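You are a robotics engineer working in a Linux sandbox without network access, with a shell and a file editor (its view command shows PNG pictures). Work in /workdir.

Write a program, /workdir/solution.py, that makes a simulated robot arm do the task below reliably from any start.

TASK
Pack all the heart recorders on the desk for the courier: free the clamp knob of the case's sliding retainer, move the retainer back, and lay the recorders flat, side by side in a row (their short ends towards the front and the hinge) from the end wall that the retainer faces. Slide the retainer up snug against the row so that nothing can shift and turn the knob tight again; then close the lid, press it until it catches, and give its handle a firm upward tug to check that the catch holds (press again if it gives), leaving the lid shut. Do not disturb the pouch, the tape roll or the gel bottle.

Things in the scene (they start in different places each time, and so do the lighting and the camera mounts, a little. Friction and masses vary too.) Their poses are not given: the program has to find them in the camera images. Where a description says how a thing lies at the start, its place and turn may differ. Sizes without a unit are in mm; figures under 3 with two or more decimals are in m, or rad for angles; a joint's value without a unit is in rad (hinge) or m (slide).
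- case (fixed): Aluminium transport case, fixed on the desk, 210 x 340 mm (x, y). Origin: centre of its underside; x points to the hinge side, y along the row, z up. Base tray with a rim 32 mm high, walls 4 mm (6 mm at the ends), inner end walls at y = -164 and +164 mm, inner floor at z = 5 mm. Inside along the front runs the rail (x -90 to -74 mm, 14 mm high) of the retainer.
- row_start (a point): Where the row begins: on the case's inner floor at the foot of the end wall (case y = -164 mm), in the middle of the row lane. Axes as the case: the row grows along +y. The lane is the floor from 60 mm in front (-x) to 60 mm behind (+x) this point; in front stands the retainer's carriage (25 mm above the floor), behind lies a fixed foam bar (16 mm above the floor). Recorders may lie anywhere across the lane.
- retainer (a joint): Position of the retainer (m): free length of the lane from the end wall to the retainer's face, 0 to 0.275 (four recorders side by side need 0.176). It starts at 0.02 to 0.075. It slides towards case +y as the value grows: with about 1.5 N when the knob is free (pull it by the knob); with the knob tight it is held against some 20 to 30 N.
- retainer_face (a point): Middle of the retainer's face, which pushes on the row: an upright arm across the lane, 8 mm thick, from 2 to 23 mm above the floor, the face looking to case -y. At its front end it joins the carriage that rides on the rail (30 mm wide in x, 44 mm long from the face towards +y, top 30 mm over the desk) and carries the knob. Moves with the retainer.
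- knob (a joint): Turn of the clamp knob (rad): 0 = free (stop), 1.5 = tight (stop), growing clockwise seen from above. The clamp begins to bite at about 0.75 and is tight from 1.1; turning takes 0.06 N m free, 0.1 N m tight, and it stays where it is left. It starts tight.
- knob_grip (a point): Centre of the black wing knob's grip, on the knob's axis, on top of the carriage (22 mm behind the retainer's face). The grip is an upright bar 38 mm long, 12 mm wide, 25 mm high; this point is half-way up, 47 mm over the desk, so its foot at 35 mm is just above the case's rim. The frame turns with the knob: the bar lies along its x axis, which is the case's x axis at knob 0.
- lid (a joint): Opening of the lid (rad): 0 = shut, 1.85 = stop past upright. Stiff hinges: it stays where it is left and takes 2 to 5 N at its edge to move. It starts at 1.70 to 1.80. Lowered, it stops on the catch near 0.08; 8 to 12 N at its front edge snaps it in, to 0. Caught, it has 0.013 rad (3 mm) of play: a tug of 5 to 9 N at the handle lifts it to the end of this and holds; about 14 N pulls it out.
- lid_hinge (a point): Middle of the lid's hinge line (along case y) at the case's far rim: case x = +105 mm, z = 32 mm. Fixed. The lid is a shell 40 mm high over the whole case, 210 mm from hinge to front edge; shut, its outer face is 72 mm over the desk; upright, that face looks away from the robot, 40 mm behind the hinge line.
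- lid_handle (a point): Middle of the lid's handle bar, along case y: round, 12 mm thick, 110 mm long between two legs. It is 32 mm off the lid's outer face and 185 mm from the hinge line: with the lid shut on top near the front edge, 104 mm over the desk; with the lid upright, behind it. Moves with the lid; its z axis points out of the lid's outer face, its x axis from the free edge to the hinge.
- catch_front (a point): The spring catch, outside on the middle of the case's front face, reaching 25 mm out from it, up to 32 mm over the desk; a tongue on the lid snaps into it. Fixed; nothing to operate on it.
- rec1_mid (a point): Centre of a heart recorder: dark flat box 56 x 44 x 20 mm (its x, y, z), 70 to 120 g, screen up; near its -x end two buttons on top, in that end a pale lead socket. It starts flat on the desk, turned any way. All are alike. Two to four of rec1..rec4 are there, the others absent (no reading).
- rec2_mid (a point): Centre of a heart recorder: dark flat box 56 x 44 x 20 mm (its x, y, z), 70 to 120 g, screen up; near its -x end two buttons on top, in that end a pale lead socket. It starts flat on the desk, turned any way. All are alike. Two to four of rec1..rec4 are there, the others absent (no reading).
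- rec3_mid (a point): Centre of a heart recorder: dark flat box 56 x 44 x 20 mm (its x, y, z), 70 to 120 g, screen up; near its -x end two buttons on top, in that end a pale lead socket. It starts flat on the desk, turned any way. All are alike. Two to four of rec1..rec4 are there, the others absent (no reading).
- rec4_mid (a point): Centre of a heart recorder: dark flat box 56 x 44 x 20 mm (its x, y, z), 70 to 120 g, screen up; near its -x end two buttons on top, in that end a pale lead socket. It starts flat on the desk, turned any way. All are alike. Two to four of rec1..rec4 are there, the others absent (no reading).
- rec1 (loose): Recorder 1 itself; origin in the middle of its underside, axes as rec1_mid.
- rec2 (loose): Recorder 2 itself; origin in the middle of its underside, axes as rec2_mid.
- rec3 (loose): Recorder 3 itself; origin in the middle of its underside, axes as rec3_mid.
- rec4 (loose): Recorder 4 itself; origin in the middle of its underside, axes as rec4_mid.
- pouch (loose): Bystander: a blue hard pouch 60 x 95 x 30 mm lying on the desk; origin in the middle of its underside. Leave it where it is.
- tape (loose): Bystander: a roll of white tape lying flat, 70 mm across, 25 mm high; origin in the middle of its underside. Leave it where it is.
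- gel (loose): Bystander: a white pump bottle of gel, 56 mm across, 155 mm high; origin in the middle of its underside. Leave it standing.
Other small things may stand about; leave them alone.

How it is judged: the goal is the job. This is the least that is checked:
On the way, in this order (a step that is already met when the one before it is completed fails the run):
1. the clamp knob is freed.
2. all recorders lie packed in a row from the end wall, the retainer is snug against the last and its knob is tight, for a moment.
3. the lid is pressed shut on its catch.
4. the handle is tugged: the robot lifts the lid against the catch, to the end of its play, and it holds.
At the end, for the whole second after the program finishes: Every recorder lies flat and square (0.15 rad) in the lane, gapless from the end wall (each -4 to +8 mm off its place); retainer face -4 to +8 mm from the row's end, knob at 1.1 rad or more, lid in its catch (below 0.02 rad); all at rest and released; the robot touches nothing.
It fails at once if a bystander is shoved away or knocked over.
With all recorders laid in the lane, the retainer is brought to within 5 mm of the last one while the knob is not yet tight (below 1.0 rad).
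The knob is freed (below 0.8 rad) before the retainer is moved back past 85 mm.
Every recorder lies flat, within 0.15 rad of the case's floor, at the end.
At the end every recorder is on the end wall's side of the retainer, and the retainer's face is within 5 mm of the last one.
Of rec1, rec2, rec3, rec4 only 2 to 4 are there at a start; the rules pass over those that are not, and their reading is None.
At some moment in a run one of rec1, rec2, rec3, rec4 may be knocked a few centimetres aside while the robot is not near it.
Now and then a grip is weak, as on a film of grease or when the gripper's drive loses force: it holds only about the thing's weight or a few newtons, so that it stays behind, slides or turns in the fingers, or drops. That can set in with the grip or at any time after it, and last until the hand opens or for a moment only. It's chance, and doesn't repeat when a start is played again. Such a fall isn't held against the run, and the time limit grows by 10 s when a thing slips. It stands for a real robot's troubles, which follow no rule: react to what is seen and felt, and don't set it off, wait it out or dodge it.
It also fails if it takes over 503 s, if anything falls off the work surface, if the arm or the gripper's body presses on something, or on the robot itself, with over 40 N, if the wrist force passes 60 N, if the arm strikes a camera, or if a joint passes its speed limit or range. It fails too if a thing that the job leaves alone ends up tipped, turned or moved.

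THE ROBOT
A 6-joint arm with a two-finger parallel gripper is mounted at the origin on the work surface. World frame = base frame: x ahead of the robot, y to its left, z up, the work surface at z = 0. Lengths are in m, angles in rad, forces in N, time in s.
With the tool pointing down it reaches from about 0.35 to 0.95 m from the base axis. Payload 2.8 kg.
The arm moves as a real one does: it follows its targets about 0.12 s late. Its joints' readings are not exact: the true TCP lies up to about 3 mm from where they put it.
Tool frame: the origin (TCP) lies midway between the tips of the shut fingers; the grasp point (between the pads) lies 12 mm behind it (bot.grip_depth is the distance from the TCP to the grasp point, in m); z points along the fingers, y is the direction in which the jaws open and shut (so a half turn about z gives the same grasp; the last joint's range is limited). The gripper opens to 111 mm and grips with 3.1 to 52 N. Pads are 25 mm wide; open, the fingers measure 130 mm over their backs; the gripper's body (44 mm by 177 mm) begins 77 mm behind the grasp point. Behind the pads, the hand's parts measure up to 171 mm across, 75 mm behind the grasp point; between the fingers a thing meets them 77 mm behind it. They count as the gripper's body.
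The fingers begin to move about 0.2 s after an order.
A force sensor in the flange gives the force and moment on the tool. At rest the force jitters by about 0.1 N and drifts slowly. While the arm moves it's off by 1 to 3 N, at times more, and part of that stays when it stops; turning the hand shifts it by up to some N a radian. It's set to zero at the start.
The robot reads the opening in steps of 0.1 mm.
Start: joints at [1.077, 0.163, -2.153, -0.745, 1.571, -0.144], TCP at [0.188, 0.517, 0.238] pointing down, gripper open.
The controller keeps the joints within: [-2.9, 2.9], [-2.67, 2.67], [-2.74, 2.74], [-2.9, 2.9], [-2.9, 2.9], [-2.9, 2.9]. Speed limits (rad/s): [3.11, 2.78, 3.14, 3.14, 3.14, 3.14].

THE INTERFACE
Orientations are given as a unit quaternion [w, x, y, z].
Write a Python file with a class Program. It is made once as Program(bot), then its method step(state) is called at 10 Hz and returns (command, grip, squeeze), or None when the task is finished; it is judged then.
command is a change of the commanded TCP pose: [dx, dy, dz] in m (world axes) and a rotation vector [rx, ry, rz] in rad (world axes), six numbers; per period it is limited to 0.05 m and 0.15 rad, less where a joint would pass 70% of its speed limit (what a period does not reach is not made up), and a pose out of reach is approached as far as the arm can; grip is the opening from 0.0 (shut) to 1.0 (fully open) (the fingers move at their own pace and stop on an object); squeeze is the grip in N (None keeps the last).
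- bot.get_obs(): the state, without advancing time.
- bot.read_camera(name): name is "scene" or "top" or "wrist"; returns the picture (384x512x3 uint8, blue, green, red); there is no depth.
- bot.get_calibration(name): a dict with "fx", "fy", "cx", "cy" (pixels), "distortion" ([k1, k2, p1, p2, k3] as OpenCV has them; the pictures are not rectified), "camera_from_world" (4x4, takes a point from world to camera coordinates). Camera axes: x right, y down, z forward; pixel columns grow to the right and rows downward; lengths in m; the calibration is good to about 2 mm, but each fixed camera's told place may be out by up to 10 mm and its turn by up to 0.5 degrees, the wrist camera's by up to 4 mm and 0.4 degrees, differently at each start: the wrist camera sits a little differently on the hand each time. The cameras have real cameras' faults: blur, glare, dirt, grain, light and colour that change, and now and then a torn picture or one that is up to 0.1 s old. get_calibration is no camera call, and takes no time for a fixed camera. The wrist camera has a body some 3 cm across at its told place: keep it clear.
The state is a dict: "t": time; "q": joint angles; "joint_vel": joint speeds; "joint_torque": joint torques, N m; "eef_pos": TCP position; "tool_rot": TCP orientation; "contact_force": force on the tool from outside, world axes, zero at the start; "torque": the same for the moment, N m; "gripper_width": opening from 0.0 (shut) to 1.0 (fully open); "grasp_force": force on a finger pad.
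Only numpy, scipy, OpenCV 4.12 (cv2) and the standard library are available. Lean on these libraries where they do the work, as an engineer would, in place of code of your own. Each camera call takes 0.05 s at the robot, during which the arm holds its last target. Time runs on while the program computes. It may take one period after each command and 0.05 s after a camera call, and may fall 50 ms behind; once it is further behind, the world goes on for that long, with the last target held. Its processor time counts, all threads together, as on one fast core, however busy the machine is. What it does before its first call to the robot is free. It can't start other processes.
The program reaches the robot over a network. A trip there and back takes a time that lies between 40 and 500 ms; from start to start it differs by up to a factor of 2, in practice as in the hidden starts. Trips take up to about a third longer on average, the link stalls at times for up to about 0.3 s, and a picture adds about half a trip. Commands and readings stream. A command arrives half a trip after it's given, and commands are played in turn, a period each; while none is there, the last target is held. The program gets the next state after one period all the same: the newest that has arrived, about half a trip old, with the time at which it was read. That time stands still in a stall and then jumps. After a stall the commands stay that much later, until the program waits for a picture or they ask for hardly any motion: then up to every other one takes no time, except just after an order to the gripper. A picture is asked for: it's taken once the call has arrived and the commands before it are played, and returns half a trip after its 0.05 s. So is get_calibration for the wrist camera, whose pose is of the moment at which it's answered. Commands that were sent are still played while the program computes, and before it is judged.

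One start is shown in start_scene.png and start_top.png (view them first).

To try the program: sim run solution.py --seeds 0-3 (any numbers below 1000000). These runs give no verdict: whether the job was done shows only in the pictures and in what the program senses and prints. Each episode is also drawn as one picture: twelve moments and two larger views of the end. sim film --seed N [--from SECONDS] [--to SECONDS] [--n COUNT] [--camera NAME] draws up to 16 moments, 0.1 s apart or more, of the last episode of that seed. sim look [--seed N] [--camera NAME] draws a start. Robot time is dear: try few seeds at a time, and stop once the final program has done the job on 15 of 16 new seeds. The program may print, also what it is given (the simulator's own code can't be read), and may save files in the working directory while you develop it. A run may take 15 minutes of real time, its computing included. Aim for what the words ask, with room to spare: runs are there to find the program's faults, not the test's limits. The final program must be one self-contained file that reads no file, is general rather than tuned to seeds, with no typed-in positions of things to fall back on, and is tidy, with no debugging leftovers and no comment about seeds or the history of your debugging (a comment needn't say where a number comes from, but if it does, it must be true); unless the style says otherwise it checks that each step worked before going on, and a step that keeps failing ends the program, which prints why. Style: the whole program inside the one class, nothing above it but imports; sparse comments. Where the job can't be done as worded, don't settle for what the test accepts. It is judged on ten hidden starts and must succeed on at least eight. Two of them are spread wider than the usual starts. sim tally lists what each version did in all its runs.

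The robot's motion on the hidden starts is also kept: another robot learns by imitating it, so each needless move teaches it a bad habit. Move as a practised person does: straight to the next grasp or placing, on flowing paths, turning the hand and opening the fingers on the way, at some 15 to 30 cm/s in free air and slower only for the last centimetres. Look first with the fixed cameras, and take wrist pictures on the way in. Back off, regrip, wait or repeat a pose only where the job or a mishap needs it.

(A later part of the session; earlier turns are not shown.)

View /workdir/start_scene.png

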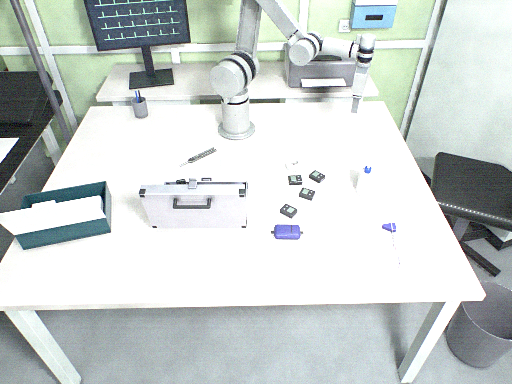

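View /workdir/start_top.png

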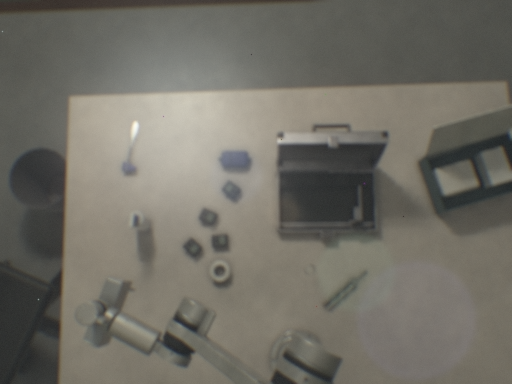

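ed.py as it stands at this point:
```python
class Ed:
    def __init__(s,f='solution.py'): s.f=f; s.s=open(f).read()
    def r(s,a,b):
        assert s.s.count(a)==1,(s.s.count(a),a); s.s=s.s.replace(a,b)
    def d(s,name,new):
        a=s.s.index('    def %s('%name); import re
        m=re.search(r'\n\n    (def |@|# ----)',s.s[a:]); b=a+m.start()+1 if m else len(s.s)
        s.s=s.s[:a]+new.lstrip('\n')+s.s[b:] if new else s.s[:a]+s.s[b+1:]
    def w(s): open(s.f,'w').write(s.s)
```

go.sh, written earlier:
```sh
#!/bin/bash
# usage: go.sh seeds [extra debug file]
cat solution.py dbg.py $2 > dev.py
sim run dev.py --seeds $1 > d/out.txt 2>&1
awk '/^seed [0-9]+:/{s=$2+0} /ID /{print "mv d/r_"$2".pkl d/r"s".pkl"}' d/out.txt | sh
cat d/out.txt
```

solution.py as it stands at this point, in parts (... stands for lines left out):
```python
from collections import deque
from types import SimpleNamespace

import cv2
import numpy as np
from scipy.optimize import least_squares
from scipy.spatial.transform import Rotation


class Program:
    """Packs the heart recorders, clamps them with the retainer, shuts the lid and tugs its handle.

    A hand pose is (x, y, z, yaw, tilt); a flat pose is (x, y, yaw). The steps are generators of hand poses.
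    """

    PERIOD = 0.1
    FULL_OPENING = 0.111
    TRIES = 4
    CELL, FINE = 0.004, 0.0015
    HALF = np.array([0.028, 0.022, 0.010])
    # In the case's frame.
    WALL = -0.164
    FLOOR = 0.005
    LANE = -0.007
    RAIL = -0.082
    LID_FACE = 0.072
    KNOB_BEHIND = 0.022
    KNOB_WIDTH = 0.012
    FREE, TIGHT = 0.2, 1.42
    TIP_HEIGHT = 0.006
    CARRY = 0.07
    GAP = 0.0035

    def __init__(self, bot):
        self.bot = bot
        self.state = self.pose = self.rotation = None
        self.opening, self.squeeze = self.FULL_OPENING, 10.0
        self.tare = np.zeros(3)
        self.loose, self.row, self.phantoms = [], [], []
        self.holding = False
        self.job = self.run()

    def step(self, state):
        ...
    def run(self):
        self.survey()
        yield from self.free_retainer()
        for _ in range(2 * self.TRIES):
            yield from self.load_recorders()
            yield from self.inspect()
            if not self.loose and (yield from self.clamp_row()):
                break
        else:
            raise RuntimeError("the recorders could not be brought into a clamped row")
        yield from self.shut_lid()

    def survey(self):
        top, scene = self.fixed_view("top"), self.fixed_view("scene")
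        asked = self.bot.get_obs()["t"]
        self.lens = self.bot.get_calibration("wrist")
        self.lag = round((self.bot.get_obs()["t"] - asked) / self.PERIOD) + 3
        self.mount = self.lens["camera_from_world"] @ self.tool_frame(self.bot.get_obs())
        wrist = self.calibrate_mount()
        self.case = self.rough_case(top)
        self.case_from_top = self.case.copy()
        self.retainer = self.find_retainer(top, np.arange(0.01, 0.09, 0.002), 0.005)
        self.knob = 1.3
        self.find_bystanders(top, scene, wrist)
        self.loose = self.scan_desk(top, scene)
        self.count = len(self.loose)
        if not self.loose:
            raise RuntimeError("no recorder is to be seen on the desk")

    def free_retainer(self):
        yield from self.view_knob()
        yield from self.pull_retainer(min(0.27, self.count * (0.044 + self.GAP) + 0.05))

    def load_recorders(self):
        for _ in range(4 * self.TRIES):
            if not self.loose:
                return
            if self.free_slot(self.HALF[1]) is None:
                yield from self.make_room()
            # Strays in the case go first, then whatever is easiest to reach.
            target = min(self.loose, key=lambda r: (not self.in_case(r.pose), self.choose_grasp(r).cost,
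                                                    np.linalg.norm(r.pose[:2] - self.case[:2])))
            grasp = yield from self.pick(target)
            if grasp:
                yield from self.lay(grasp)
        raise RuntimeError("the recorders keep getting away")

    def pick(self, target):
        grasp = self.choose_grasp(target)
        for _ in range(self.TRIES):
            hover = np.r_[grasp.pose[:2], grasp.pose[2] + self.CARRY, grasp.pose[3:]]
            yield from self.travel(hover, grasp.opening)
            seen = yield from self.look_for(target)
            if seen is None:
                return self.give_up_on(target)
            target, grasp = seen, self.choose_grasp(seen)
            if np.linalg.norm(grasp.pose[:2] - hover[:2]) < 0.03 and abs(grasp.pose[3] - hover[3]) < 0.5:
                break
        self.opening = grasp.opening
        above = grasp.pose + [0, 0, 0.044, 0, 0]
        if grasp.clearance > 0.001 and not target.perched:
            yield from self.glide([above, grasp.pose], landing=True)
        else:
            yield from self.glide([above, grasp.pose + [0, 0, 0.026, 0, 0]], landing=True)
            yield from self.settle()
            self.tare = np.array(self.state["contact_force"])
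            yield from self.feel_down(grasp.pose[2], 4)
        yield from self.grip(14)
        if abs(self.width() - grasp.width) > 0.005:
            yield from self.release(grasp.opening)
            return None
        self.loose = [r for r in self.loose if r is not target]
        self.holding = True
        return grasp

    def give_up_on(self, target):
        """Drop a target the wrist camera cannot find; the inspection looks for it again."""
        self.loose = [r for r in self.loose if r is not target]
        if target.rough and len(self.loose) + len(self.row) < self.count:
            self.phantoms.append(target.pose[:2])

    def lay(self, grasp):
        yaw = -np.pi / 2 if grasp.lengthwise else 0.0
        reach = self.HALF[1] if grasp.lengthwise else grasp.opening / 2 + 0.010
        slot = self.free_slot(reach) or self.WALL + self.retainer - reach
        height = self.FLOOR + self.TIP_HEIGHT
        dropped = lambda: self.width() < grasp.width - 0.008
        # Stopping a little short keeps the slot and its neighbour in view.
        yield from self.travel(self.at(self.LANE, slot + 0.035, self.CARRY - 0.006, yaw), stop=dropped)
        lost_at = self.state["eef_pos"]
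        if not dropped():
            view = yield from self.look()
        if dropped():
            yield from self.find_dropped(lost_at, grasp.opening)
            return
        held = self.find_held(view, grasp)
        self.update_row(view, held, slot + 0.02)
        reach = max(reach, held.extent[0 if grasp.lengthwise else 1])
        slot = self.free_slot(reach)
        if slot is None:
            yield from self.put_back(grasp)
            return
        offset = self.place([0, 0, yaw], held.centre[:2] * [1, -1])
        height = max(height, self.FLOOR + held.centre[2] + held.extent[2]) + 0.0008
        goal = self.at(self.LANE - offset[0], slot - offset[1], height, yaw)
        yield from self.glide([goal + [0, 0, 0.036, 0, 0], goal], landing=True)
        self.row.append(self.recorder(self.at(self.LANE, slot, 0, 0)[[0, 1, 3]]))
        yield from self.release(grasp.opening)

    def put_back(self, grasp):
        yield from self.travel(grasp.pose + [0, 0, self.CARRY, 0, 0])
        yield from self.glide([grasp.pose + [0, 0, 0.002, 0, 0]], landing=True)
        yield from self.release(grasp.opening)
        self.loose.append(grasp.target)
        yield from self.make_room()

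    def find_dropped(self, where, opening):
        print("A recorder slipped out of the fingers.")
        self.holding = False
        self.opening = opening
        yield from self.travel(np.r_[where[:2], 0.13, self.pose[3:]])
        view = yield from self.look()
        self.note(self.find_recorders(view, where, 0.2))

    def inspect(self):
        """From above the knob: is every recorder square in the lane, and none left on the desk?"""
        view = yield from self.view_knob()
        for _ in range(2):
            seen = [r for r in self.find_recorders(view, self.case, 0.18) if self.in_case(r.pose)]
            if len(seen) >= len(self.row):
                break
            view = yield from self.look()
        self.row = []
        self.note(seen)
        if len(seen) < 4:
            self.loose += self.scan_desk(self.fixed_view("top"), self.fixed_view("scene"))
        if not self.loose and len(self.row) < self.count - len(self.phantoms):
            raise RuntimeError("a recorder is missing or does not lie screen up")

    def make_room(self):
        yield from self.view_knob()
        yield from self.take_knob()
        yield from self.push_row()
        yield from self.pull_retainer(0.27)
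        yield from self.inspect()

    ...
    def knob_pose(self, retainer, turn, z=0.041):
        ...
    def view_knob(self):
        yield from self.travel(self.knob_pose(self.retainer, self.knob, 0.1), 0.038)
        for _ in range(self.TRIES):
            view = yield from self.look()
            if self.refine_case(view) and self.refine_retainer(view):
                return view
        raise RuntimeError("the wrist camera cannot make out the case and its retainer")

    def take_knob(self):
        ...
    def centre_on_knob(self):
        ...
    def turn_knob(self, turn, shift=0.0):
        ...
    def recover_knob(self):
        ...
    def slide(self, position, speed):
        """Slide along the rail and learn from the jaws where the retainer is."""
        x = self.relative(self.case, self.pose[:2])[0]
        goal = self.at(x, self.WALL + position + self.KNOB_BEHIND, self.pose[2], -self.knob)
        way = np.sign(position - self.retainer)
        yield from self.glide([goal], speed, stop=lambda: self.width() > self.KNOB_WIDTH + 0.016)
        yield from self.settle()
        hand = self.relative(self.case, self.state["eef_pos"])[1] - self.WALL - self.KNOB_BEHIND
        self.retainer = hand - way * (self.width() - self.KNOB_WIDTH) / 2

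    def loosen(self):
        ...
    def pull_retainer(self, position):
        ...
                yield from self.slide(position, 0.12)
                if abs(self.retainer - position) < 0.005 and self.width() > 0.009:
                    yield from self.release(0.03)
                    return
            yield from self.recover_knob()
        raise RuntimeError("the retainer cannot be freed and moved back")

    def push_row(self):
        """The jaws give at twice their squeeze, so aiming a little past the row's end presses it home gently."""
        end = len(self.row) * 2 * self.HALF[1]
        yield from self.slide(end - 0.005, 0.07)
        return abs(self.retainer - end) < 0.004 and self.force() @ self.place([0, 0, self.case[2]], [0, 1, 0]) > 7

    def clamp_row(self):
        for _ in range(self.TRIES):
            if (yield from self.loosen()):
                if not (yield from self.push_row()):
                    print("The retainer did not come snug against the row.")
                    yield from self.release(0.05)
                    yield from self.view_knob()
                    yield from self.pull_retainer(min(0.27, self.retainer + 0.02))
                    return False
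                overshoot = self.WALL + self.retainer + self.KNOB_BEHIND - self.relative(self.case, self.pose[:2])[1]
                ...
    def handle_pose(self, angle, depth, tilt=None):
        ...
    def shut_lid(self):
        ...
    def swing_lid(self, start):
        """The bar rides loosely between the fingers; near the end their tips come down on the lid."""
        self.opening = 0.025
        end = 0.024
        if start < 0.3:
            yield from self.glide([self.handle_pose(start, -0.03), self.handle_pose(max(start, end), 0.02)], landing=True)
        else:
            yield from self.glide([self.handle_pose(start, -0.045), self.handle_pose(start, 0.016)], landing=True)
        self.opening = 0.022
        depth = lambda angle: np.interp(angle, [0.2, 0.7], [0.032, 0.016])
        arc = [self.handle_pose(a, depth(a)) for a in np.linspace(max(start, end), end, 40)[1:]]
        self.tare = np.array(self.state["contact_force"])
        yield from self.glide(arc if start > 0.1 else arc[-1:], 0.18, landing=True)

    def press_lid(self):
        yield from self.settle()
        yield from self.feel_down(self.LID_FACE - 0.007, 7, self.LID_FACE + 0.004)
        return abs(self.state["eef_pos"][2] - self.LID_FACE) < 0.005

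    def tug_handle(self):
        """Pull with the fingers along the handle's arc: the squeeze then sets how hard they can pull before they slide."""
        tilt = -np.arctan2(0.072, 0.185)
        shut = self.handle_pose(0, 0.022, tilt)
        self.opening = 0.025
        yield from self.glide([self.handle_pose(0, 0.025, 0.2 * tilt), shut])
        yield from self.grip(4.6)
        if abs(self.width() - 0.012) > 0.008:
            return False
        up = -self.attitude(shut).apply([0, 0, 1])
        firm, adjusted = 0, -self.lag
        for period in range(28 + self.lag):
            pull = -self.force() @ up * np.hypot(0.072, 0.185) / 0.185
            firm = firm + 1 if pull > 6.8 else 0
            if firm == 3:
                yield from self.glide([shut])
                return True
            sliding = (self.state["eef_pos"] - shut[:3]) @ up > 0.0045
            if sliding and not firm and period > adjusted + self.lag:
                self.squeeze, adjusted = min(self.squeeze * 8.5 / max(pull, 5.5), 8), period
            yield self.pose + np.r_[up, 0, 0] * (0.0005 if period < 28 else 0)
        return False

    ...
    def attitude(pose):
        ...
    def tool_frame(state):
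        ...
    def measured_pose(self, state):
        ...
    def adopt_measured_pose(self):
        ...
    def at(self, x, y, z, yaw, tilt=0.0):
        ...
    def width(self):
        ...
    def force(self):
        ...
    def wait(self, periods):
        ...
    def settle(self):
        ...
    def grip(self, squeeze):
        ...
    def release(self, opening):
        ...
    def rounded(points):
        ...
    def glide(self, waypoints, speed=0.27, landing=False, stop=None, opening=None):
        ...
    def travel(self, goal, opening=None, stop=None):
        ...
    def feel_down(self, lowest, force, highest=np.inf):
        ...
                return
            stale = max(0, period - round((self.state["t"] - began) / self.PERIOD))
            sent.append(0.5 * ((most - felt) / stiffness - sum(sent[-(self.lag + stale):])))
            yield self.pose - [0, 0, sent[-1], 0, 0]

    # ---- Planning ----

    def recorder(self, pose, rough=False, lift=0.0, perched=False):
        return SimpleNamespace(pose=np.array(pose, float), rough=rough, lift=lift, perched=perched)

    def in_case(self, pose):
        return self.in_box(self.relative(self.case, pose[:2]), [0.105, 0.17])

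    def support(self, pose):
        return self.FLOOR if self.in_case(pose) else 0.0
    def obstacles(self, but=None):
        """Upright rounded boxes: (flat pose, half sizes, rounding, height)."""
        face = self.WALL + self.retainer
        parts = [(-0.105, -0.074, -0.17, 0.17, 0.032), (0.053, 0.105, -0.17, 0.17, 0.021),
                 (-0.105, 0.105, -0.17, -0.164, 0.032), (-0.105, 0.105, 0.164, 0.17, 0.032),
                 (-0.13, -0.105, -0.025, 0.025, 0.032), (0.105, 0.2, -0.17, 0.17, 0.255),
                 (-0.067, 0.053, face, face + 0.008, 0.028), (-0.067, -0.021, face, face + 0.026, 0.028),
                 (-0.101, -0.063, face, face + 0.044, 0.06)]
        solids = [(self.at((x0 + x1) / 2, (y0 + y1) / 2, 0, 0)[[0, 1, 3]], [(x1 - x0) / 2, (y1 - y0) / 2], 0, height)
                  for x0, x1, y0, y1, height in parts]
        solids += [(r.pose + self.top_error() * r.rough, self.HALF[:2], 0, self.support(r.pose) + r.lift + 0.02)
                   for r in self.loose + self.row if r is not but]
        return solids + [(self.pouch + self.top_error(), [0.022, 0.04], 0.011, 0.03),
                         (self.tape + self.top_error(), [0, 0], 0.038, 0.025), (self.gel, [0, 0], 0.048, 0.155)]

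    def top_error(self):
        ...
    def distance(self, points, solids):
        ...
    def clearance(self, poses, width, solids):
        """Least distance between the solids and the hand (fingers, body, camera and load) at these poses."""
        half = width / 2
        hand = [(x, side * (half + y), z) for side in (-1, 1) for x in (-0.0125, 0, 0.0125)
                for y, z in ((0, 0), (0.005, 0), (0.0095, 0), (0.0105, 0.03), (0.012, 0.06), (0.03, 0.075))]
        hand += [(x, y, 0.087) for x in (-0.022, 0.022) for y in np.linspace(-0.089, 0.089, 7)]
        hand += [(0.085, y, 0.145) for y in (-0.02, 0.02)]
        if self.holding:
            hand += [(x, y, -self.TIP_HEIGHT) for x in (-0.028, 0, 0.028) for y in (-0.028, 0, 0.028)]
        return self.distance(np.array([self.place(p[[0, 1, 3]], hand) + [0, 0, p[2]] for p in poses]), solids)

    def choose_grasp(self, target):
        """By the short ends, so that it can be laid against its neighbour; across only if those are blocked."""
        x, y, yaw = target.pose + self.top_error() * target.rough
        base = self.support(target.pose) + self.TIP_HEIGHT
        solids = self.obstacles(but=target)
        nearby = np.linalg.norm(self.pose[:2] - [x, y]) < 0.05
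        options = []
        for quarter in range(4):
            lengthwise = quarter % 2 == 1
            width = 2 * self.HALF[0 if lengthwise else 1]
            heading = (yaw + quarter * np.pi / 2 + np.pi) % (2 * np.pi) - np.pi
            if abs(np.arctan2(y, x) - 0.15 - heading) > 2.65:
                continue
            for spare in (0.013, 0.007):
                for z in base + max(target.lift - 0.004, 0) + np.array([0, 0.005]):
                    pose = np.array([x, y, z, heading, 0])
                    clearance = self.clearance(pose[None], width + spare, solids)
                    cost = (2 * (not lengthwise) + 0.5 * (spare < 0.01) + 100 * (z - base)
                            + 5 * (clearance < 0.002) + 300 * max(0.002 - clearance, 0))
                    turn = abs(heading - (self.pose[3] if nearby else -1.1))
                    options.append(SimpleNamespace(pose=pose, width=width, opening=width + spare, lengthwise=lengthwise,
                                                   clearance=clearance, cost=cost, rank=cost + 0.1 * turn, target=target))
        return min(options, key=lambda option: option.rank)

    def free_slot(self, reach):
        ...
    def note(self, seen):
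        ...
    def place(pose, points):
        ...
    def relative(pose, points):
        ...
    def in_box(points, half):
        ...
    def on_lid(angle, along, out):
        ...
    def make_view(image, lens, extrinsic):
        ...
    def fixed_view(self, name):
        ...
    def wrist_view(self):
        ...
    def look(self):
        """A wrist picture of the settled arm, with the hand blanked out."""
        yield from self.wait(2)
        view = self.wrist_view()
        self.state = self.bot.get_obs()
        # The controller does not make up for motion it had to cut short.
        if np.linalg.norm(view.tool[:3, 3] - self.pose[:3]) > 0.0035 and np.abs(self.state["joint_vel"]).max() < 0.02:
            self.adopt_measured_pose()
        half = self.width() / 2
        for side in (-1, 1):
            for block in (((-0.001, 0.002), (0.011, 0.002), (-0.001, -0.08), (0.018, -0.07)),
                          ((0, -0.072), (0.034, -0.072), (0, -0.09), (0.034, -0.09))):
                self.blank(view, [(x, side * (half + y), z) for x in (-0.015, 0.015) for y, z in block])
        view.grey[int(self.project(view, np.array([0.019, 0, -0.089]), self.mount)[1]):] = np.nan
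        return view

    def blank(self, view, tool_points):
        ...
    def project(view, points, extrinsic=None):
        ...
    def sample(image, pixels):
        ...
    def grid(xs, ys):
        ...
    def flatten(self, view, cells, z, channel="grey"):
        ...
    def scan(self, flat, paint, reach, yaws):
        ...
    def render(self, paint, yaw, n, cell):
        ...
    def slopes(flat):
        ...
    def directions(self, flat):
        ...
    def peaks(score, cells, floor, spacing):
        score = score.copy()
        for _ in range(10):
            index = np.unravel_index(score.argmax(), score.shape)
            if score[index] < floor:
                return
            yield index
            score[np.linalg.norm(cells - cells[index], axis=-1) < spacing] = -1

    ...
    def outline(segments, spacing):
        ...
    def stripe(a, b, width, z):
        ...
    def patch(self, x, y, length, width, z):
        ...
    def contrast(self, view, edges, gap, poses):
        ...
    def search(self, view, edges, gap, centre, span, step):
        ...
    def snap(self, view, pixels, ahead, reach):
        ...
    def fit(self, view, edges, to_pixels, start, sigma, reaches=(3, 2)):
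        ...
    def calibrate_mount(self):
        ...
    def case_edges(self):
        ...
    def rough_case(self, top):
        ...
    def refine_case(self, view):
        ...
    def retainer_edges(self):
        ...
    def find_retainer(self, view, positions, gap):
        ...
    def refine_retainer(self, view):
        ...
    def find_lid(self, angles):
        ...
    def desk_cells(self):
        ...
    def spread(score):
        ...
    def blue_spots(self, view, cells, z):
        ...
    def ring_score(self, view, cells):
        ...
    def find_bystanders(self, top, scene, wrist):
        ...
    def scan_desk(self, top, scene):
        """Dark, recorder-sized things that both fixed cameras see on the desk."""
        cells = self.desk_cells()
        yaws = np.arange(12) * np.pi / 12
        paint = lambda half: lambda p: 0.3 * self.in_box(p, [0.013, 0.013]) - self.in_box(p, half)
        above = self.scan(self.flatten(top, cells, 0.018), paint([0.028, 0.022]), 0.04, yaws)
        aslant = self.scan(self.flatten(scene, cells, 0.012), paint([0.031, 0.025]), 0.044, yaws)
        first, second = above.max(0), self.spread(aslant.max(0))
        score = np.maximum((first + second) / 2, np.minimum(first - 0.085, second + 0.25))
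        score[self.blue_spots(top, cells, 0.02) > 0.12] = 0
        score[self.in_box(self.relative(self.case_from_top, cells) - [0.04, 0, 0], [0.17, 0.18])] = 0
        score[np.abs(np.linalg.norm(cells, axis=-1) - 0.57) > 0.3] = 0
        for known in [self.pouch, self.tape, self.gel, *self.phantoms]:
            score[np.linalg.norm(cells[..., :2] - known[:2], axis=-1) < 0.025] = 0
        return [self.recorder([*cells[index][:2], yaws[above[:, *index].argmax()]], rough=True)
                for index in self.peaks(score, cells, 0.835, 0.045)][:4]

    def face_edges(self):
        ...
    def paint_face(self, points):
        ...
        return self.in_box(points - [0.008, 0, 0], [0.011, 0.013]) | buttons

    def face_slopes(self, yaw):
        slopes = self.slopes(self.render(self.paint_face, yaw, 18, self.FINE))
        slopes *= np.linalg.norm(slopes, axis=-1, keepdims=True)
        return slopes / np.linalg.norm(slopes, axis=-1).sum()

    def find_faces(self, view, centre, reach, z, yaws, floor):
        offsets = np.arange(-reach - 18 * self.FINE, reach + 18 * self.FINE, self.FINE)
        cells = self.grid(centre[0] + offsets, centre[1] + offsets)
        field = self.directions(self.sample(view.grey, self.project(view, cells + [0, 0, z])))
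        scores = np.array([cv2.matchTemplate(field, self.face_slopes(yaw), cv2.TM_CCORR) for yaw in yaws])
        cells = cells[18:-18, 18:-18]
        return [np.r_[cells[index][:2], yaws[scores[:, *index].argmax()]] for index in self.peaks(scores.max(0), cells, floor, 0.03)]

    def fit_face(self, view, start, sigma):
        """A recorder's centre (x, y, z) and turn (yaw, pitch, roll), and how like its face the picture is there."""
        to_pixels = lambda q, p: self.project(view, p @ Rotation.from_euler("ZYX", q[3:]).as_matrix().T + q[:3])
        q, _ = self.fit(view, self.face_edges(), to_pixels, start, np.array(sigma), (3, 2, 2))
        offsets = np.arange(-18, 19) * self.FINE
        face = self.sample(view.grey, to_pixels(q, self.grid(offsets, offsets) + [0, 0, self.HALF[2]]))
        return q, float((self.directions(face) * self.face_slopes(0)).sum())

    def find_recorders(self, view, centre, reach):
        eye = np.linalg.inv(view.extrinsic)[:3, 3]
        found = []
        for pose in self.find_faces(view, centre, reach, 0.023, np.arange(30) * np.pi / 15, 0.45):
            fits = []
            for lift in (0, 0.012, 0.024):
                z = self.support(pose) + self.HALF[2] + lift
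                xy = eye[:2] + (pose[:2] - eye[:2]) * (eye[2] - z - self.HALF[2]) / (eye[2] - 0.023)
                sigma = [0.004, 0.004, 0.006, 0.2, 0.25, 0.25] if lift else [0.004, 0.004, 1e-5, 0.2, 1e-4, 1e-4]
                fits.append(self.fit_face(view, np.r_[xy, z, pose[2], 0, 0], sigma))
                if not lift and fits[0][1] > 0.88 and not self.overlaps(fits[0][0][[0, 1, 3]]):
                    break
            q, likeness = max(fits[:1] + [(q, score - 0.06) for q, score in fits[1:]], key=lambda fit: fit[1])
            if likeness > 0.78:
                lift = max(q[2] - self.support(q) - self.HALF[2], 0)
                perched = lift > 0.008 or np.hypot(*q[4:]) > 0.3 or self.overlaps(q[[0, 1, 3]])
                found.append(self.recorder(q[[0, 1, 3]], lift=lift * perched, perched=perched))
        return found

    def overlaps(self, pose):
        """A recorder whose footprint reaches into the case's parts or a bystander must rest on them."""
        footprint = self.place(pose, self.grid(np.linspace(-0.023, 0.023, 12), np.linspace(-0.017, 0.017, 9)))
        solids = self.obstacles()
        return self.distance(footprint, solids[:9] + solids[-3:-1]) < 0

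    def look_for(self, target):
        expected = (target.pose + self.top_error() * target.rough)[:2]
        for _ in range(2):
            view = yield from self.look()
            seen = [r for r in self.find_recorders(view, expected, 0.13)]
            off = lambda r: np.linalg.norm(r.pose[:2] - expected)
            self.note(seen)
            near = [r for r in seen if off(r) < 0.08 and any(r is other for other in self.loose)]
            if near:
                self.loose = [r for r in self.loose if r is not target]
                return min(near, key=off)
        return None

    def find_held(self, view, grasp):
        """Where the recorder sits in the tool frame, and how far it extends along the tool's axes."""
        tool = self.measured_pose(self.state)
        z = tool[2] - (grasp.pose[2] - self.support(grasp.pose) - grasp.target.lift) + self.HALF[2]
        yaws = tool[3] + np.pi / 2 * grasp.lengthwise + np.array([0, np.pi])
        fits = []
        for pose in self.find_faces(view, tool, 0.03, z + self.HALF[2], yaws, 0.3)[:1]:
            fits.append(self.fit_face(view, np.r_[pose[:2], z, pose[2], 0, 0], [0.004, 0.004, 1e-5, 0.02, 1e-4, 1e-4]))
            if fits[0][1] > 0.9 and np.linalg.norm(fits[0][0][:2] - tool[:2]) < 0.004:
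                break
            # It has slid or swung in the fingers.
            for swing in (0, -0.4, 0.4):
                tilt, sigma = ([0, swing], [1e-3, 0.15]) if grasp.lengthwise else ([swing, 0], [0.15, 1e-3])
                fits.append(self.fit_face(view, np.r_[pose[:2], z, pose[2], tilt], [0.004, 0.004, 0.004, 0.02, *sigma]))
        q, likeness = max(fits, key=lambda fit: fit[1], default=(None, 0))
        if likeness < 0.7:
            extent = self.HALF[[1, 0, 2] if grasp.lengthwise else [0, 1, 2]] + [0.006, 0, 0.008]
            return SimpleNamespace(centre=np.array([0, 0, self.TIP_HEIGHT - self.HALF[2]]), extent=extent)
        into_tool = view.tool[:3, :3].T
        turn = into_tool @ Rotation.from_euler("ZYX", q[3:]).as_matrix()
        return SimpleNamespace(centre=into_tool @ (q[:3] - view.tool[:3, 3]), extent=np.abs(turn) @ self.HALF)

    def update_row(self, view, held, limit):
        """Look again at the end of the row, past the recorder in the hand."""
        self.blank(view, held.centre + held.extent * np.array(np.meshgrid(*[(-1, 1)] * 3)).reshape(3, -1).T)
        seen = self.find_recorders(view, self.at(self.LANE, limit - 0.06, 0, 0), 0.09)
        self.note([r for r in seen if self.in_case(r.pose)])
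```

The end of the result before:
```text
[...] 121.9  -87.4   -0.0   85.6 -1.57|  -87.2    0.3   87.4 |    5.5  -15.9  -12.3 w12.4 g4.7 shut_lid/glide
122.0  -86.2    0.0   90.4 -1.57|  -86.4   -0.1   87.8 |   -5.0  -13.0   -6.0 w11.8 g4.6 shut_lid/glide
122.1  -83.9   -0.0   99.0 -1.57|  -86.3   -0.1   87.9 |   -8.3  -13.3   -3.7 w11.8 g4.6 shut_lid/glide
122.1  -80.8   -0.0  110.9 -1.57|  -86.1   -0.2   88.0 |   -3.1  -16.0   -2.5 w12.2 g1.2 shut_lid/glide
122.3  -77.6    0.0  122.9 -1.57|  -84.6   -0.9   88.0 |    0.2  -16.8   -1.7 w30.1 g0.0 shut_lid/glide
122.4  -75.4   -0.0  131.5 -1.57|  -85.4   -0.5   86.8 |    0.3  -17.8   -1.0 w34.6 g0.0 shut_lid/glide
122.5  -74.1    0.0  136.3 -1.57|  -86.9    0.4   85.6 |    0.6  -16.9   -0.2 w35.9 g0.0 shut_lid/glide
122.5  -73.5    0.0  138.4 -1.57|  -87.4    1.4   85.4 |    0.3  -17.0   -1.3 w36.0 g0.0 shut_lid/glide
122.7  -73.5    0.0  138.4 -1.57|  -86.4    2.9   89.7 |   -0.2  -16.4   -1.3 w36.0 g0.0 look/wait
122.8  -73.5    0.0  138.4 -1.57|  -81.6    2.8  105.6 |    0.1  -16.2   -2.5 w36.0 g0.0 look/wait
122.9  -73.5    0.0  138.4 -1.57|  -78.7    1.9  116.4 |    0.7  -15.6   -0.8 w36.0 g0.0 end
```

```bash
cd /workdir; python3 - <<'E'
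from ed import Ed
e=Ed()
e.r("from scipy.optimize import least_squares","from scipy.optimize import least_squares, linear_sum_assignment")
e.r("self.loose, self.row, self.phantoms = [], [], []","self.loose, self.row, self.missed, self.phantoms = [], [], [], []")
e.r('''        self.count = len(self.loose)
''','''        self.first_seen = [r.pose[:2] for r in self.loose]
        self.count = len(self.loose)
''')
e.d('free_retainer','''
    def free_retainer(self):
        yield from self.view_knob()
        needed = sum(2 * self.choose_grasp(r).reach + self.GAP for r in self.loose)
        yield from self.pull_retainer(min(self.FULL_BACK, needed + 0.05))
''')
e.r("    FREE, TIGHT","    FULL_BACK = 0.268\n    FREE, TIGHT")
e.s=e.s.replace("pull_retainer(0.27)","pull_retainer(self.FULL_BACK)").replace("min(0.27,","min(self.FULL_BACK,")
e.d('load_recorders','''
    def load_recorders(self):
        for _ in range(4 * self.TRIES):
            if not self.loose:
                return
            # Strays in the case go first, then whatever is easiest to reach.
            grasp = min(map(self.choose_grasp, self.loose), key=lambda g: (
                not self.in_case(g.pose), g.cost, np.linalg.norm(g.pose[:2] - self.case[:2])))
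            if self.free_slot(grasp.reach) is None and not self.in_case(grasp.pose):
                yield from self.make_room()
                continue
            grasp = yield from self.pick(grasp)
            if grasp:
                yield from self.lay(grasp)
        raise RuntimeError("the recorders keep getting away")
''')
e.d('pick','''
    def pick(self, grasp):
        target = grasp.target
        for _ in range(self.TRIES):
            hover = grasp.pose + [0, 0, self.CARRY, 0, 0]
            yield from self.travel(hover, grasp.opening)
            if not (yield from self.look_for(target)):
                return self.give_up_on(target)
            if target not in self.loose:
                return None
            grasp = self.choose_grasp(target)
            if np.linalg.norm(grasp.pose[:2] - self.pose[:2]) < 0.03 and abs(grasp.pose[3] - self.pose[3]) < 0.5:
                break
        self.opening = grasp.opening
        above = grasp.pose + [0, 0, 0.044, 0, 0]
        if grasp.clearance > 0.002 and not target.perched:
            yield from self.glide([above, grasp.pose], landing=True)
        else:
            yield from self.glide([above, grasp.pose + [0, 0, 0.022, 0, 0]], landing=True)
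            yield from self.settle()
            self.tare = np.array(self.state["contact_force"])
            yield from self.feel_down(grasp.pose[2], 4)
        yield from self.grip(14)
        if abs(self.width() - grasp.width) > 0.005:
            print("The fingers missed the recorder.")
            yield from self.release(grasp.opening)
            return None
        self.loose.remove(target)
        self.holding = True
        return grasp

    def look_for(self, target):
        for attempt in range(2):
            if attempt:
                back = self.place([0, 0, self.pose[3]], [-0.04, 0, 0.05])
                yield from self.travel(self.pose + np.r_[back, 0, 0])
            view = yield from self.look()
            if target in self.note(self.find_recorders(view, self.where(target), [0.08 + 0.06 * attempt] * 2)):
                return True
        return False
''')
# drop the old look_for
a=e.s.rindex("    def look_for("); b=e.s.index("    def find_held("); e.s=e.s[:a]+e.s[b:]
e.d('give_up_on','''
    def give_up_on(self, target):
        """The inspection will look for it again; a dark spot that twice shows no recorder's face is something else."""
        self.loose.remove(target)
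        near = lambda spots: any(np.linalg.norm(spot - target.pose[:2]) < 0.015 for spot in spots)
        if target.rough and near(self.missed):
            print("A dark thing on the desk shows no recorder's face; leaving it.")
            self.phantoms.append(target.pose[:2])
            self.count -= near(self.first_seen)
        elif target.rough:
            self.missed.append(target.pose[:2])
''')
e.r('''        reach = self.HALF[1] if grasp.lengthwise else grasp.opening / 2 + 0.010
        slot = self.free_slot(reach) or self.WALL + self.retainer - reach
''','''        slot = self.free_slot(grasp.reach) or self.WALL + self.retainer - grasp.reach
''')
e.r("        height = self.FLOOR + self.TIP_HEIGHT\n","")
e.r('''        self.update_row(view, held, slot + 0.02)
        reach = max(reach, held.extent[0 if grasp.lengthwise else 1])
        slot = self.free_slot(reach)
''','''        self.update_row(view, held, slot)
        slot = self.free_slot(max(grasp.reach, held.extent[0 if grasp.lengthwise else 1]))
''')
e.r("max(height, self.FLOOR + held.centre[2] + held.extent[2]) + 0.0008","self.FLOOR + max(self.TIP_HEIGHT, held.centre[2] + held.extent[2]) + 0.0008")
e.d('find_dropped','''
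    def find_dropped(self, where, opening):
        print("A recorder slipped out of the fingers.")
        self.holding = False
        yield from self.travel(np.r_[where[:2], 0.13, self.pose[3:]], opening)
        view = yield from self.look()
        self.note(self.find_recorders(view, np.r_[where[:2], 0], [0.16, 0.16]))
''')
e.d('inspect','''
    def inspect(self):
        """From above the knob: is every recorder square in the lane, and none left on the desk?"""
        view = yield from self.view_knob()
        for attempt in range(2):
            if attempt:
                view = yield from self.look()
            seen = self.note(self.find_recorders(view, self.case, [0.09, 0.16]), 0.3)
            if all(r in seen for r in self.row):
                break
        if len(self.row) + len(self.loose) < 4:
            self.note(self.scan_desk(self.fixed_view("top"), self.fixed_view("scene")))
        if not self.loose and len(self.row) < self.count:
            raise RuntimeError("a recorder is missing or does not lie screen up")
''')
e.r("self.knob_pose(self.retainer, self.knob, 0.1), 0.038","self.knob_pose(self.retainer, self.knob, max(0.1, 0.55 * self.retainer)), 0.038")
e.r("way = np.sign(position - self.retainer)","way = np.sign(self.relative(self.case, goal[:2])[1] - self.relative(self.case, self.pose[:2])[1])")
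e.d('push_row','''
    def push_row(self):
        """The jaws give at twice their squeeze, so aiming a little past the row's end presses it home gently."""
        end = len(self.row) * 2 * self.HALF[1]
        for beyond in (0.005, 0.008, 0.012):
            yield from self.slide(end - beyond, 0.06)
            pushing = self.relative([0, 0, self.case[2]], self.force())[1] > 9
            if pushing or self.width() > self.KNOB_WIDTH + 0.004:
                return pushing and abs(self.retainer - end) < 0.005
        return False
''')
e.r('''                    yield from self.view_knob()
                    yield from self.pull_retainer(min(self.FULL_BACK, self.retainer + 0.02))
                    return False''','''                    self.row = []
                    return False''')
e.r("        end = 0.024\n","        end = 0.015\n")
e.r('''        self.tare = np.array(self.state["contact_force"])
        yield from self.glide(arc''','''        yield from self.glide(arc''')
e.r('''        self.opening = 0.025
        end =''','''        self.opening, self.squeeze = 0.025, 10.0
        self.tare = np.array(self.state["contact_force"])
        end =''')
e.r("self.LID_FACE - 0.007, 7,","self.LID_FACE - 0.009, 5,")
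e.r('''        self.opening = 0.025
        yield from self.glide([self.handle_pose(0, 0.025, 0.2 * tilt), shut])
        yield from self.grip(4.6)''','''        yield from self.glide([self.handle_pose(0, 0.02), shut])
        yield from self.wait(2)
        yield from self.grip(4.1)''')
e.r('''            firm = firm + 1 if pull > 6.8 else 0
            if firm == 3:
                yield from self.glide([shut])
''','''            firm = firm + 1 if pull > 6.5 else 0
            if firm == 3:
                # Seat the lid again before letting go.
                yield from self.glide([shut])
                self.squeeze = 7.0
                yield from self.glide([shut - np.r_[0.004 * up, 0, 0]], 0.015)
''')
e.r("self.squeeze * 8.5 / max(pull, 5.5)","self.squeeze * 8.2 / max(pull, 5.5)")
e.r('''    def recorder(self, pose, rough=False, lift=0.0, perched=False):
        return SimpleNamespace(pose=np.array(pose, float), rough=rough, lift=lift, perched=perched)
''','''    class Recorder:
        """A rough one is placed by the fixed cameras only; a perched one rests on something, lift above its support."""

        def __init__(self, pose, rough=False, lift=0.0, perched=False):
            self.pose, self.rough, self.lift, self.perched = np.array(pose, float), rough, lift, perched

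    def where(self, recorder):
        return recorder.pose + self.top_error() * recorder.rough
''')
e.s=e.s.replace("self.recorder(","self.Recorder(").replace("r.pose + self.top_error() * r.rough","self.where(r)").replace("target.pose + self.top_error() * target.rough","self.where(target)")
e.r("(0.085, y, 0.145)","(0.085, y, 0.147)")
e.r('''                    options.append(SimpleNamespace(pose=pose, width=width, opening=width + spare, lengthwise=lengthwise,
                                                   clearance=clearance, cost=cost, rank=cost + 0.1 * turn, target=target))''','''                    options.append(SimpleNamespace(
                        target=target, pose=pose, width=width, opening=width + spare, lengthwise=lengthwise,
                        reach=self.HALF[1] if lengthwise else (width + spare) / 2 + 0.01,
                        clearance=clearance, cost=cost, rank=cost + 0.1 * turn))''')
e.d('note','''
    def note(self, seen, moved=0.08):
        """Match sightings with the recorders known so far, and sort them into the row and those still to fetch."""
        known = self.loose + self.row
        apart = np.array([[np.linalg.norm((self.where(a) - self.where(b))[:2]) for b in known] for a in seen])
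        apart = np.minimum(apart.reshape(len(seen), len(known)), moved)
        for i, j in zip(*linear_sum_assignment(apart ** 2)):
            if apart[i, j] < moved:
                (self.loose if known[j] in self.loose else self.row).remove(known[j])
                vars(known[j]).update(vars(seen[i]))
                seen[i] = known[j]
        for r in seen:
            x, y = self.relative(self.case, r.pose[:2])
            packed = (abs(x - self.LANE) < 0.036 and self.WALL < y < self.WALL + self.retainer
                      and abs(np.sin(r.pose[2] - self.case[2])) < 0.2 and not r.perched)
            (self.row if packed else self.loose).append(r)
        return seen
''')
e.r("        half = self.width() / 2\n        for side","        view.whole, half = view.grey.copy(), self.width() / 2\n        for side")
e.d('find_faces','''
    def find_faces(self, view, centre, half, z, yaws, floor):
        """Rough flat poses of recorder faces within half sizes of a flat pose."""
        cells = self.place(centre, self.grid(*(np.arange(-h - 18 * self.FINE, h + 18 * self.FINE, self.FINE) for h in half)))
        field = self.directions(self.sample(view.grey, self.project(view, cells + [0, 0, z])))
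        scores = np.array([cv2.matchTemplate(field, self.faces[yaw], cv2.TM_CCORR) for yaw in yaws])
        cells = cells[18:-18, 18:-18]
        return [np.r_[cells[index][:2], centre[2] + self.FACE_TURN * yaws[scores[:, *index].argmax()]]
                for index in self.peaks(scores.max(0), cells, floor, 0.03)]
''')
e.r("    CELL, FINE = 0.004, 0.0015\n","    CELL, FINE = 0.004, 0.0015\n    FACE_TURN = np.pi / 16\n")
e.r("        self.job = self.run()","        self.faces = [self.face_slopes(i * self.FACE_TURN) for i in range(32)]\n        self.job = self.run()")
e.r("self.face_slopes(0)).sum()","self.faces[0]).sum()")
e.r("for _ in range(10):\n            index","for _ in range(7):\n            index")
e.d('find_recorders','''
    def find_recorders(self, view, centre, half):
        found = []
        for pose in self.find_faces(view, centre, half, 0.023, range(32), 0.62):
            z = self.support(pose) + self.HALF[2]
            level, level_likeness = self.fit_face(view, np.r_[pose[:2], z, pose[2], 0, 0], [0.004, 0.004, 1e-5, 0.2, 1e-4, 1e-4])
            if level_likeness < 0.66:
                continue
            free, likeness = self.fit_face(view, level, [0.015, 0.015, 0.015, 0.2, 0.4, 0.4])
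            if max(likeness, level_likeness) < 0.86:
                continue
            if free[2] - z > 0.011 or likeness > level_likeness + 0.04 or self.overlaps(level[[0, 1, 3]]):
                found.append(self.Recorder(free[[0, 1, 3]], lift=max(free[2] - z, 0), perched=True))
            else:
                found.append(self.Recorder(level[[0, 1, 3]]))
        return found
''')
e.r('''        yaws = tool[3] + np.pi / 2 * grasp.lengthwise + np.array([0, np.pi])
        fits = []
        for pose in self.find_faces(view, tool, 0.03, z + self.HALF[2], yaws, 0.3)[:1]:''','''        view = SimpleNamespace(**{**vars(view), "grey": view.whole})
        yaws = (8, 24) if grasp.lengthwise else (0, 16)
        fits = []
        for pose in self.find_faces(view, tool[[0, 1, 3]], [0.03, 0.008], z + self.HALF[2], yaws, 0.3)[:1]:''')
e.r("if fits[0][1] > 0.9 and","if fits[0][1] > 0.88 and")
e.d('update_row','''
    def update_row(self, view, held, slot):
        """Look again at the end of the row, past the recorder in the hand."""
        self.blank(view, held.centre + held.extent * np.array(np.meshgrid(*[(-1, 1)] * 3)).reshape(3, -1).T)
        self.note(self.find_recorders(view, self.at(self.LANE, slot - 0.04, 0, 0)[[0, 1, 3]], [0.045, 0.075]))
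''')
e.w()
E
./go.sh 0-1
```

```text
seed 0: ran (78.63 s, 1.45 s of it while the program computed)
  peaks (forces smoothed over 0.04 s; joint_speed as a share of its limit): {'wrist_N': 25.93, 'joint_speed': 0.52}
  printed:
    2.3 lag 6 case [ 0.507 -0.189 -0.125] ret 0.062 gel [0.388 0.608] n 3
    7.6 case True [ 0.5034 -0.1902 -0.1142]
    7.6 ret True 0.0620 -> 0.0640
    13.3 slid to 0.1919 aim 0.1925 w 0.0120 [-5.151   6.4309  7.1426]
    16.7 recs D[0.0216 0.3853 0.9084] 0.97 0.97
    22.5 held [ 0.0005 -0.0002 -0.004 ] [0.0221 0.0281 0.0101]  clr 0.026 0.97
    22.5 recs 
    28.9 recs D[-0.1226  0.5884  2.2932] 0.98 0.98
    35.5 held [-0.001 -0.    -0.004] [0.022 0.028 0.01 ]  clr 0.018 0.97
    35.7 recs C[-0.0055 -0.1391  0.0002] 0.97 0.97 0.59
    41.8 recs D[-0.2156  0.6275  4.0615] 0.95 0.94
    48.1 held [ 0.0007 -0.0005 -0.004 ] [0.022  0.028  0.0101]  clr 0.025 0.98
    48.2 recs C[-0.0059 -0.0916 -0.0002] C[-0.006  -0.1386 -0.0044] 0.96 0.97 0.96 0.96
    52.5 case True [ 0.5013 -0.1891 -0.1087]
    52.5 ret True 0.1919 -> 0.1943
    52.7 recs C[-0.0068 -0.1372  0.0053] C[-0.0069 -0.0443  3.1287] C[-0.0065 -0.0909  0.005 ] 0.98 0.98 0.98 0.98 0.98 0.98 0.62
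    57.9 slid to 0.1309 aim 0.1270 w 0.0120 [-7.2071  3.1614 12.0324]
    58.8 slid to 0.1290 aim 0.1240 w 0.0120 [-3.7854  9.9667 12.1297]
    64.7 lid 1.772
    77.1 lid 0.043
    Done: recorders packed and clamped, lid caught and tugged.
    ID 21575
seed 1: ran (86.79 s, 1.86 s of it while the program computed)
  peaks (forces smoothed over 0.04 s; joint_speed as a share of its limit): {'wrist_N': 23.26, 'joint_speed': 0.43}
  printed:
    2.6 lag 8 case [ 0.484 -0.168  0.11 ] ret 0.036 gel [0.532 0.528] n 3
    7.7 case True [ 0.4942 -0.1859  0.1125]
    7.7 ret True 0.0360 -> 0.0369
    14.1 slid to 0.2257 aim 0.2255 w 0.0120 [-5.1825 -7.6069  1.4173]
    17.2 recs D[-0.012   0.3228  0.7117] 0.97 0.97
    22.4 held [ 0.0004 -0.0001 -0.004 ] [0.0221 0.0281 0.0101]  clr 0.078 0.97
    22.4 recs 
    28.2 recs D[0.0715 0.5327 0.5237] 0.98 0.98
    34.2 held [ 0.0016 -0.0001 -0.004 ] [0.022  0.028  0.0101]  clr 0.063 0.97
    34.3 recs C[-0.0068 -0.1389 -0.0022] 0.98 0.98 0.63
    40.7 recs D[0.0194 0.652  0.6323] 0.97 0.98
    46.9 held [-0.0006 -0.0005  0.001 ] [0.028 0.022 0.01 ] ACROSS clr 0.003 0.94
    47.0 recs C[-0.0099 -0.0839  6.1592] C[-0.0172 -0.1276  6.1677] 0.98 0.99 0.98 0.98
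    50.6 case True [ 0.49   -0.1831  0.1134]
    50.6 ret True 0.2257 -> 0.2275
    50.7 recs C[-0.0049 -0.0108 -0.0078]P0.012 C[-0.0083 -0.0822  6.1315] C[-0.0156 -0.1254  6.1468] 0.97 0.98 0.95 0.98 0.95 0.96 0.68 0.68 0.60 0.65
    54.8 recs C[-0.0018 -0.0228 -0.0095] C[-5.6000e-03 -8.9400e-02  6.1451e+00] 0.99 0.99 0.98 0.98 0.48
    57.5 case True [ 0.4947 -0.1841  0.1182]
    57.5 ret True 0.2275 -> 0.2275
    57.8 recs C[-0.0061 -0.0162  0.0058] C[-0.0094 -0.0834  6.1569] C[-0.0168 -0.1271  6.161 ] 0.98 0.98 0.98 0.99 0.98 0.99 0.67 0.65 0.61 0.63
    64.0 slid to 0.1308 aim 0.1270 w 0.0120 [-5.9583  1.9197 11.2375]
    65.1 slid to 0.1287 aim 0.1240 w 0.0120 [-5.0938  7.0756 12.426 ]
    66.2 slid to 0.1282 aim 0.1200 w 0.0134 [-3.8276 17.8661 12.4954]
    72.3 lid 1.781
    85.2 lid -0.008
    Done: recorders packed and clamped, lid caught and tugged.
    ID 21578
seed 0 drawn, picture: /workdir/pics/film_38_0.png
seed 1 drawn, picture: /workdir/pics/film_38_1.png
2 run
```

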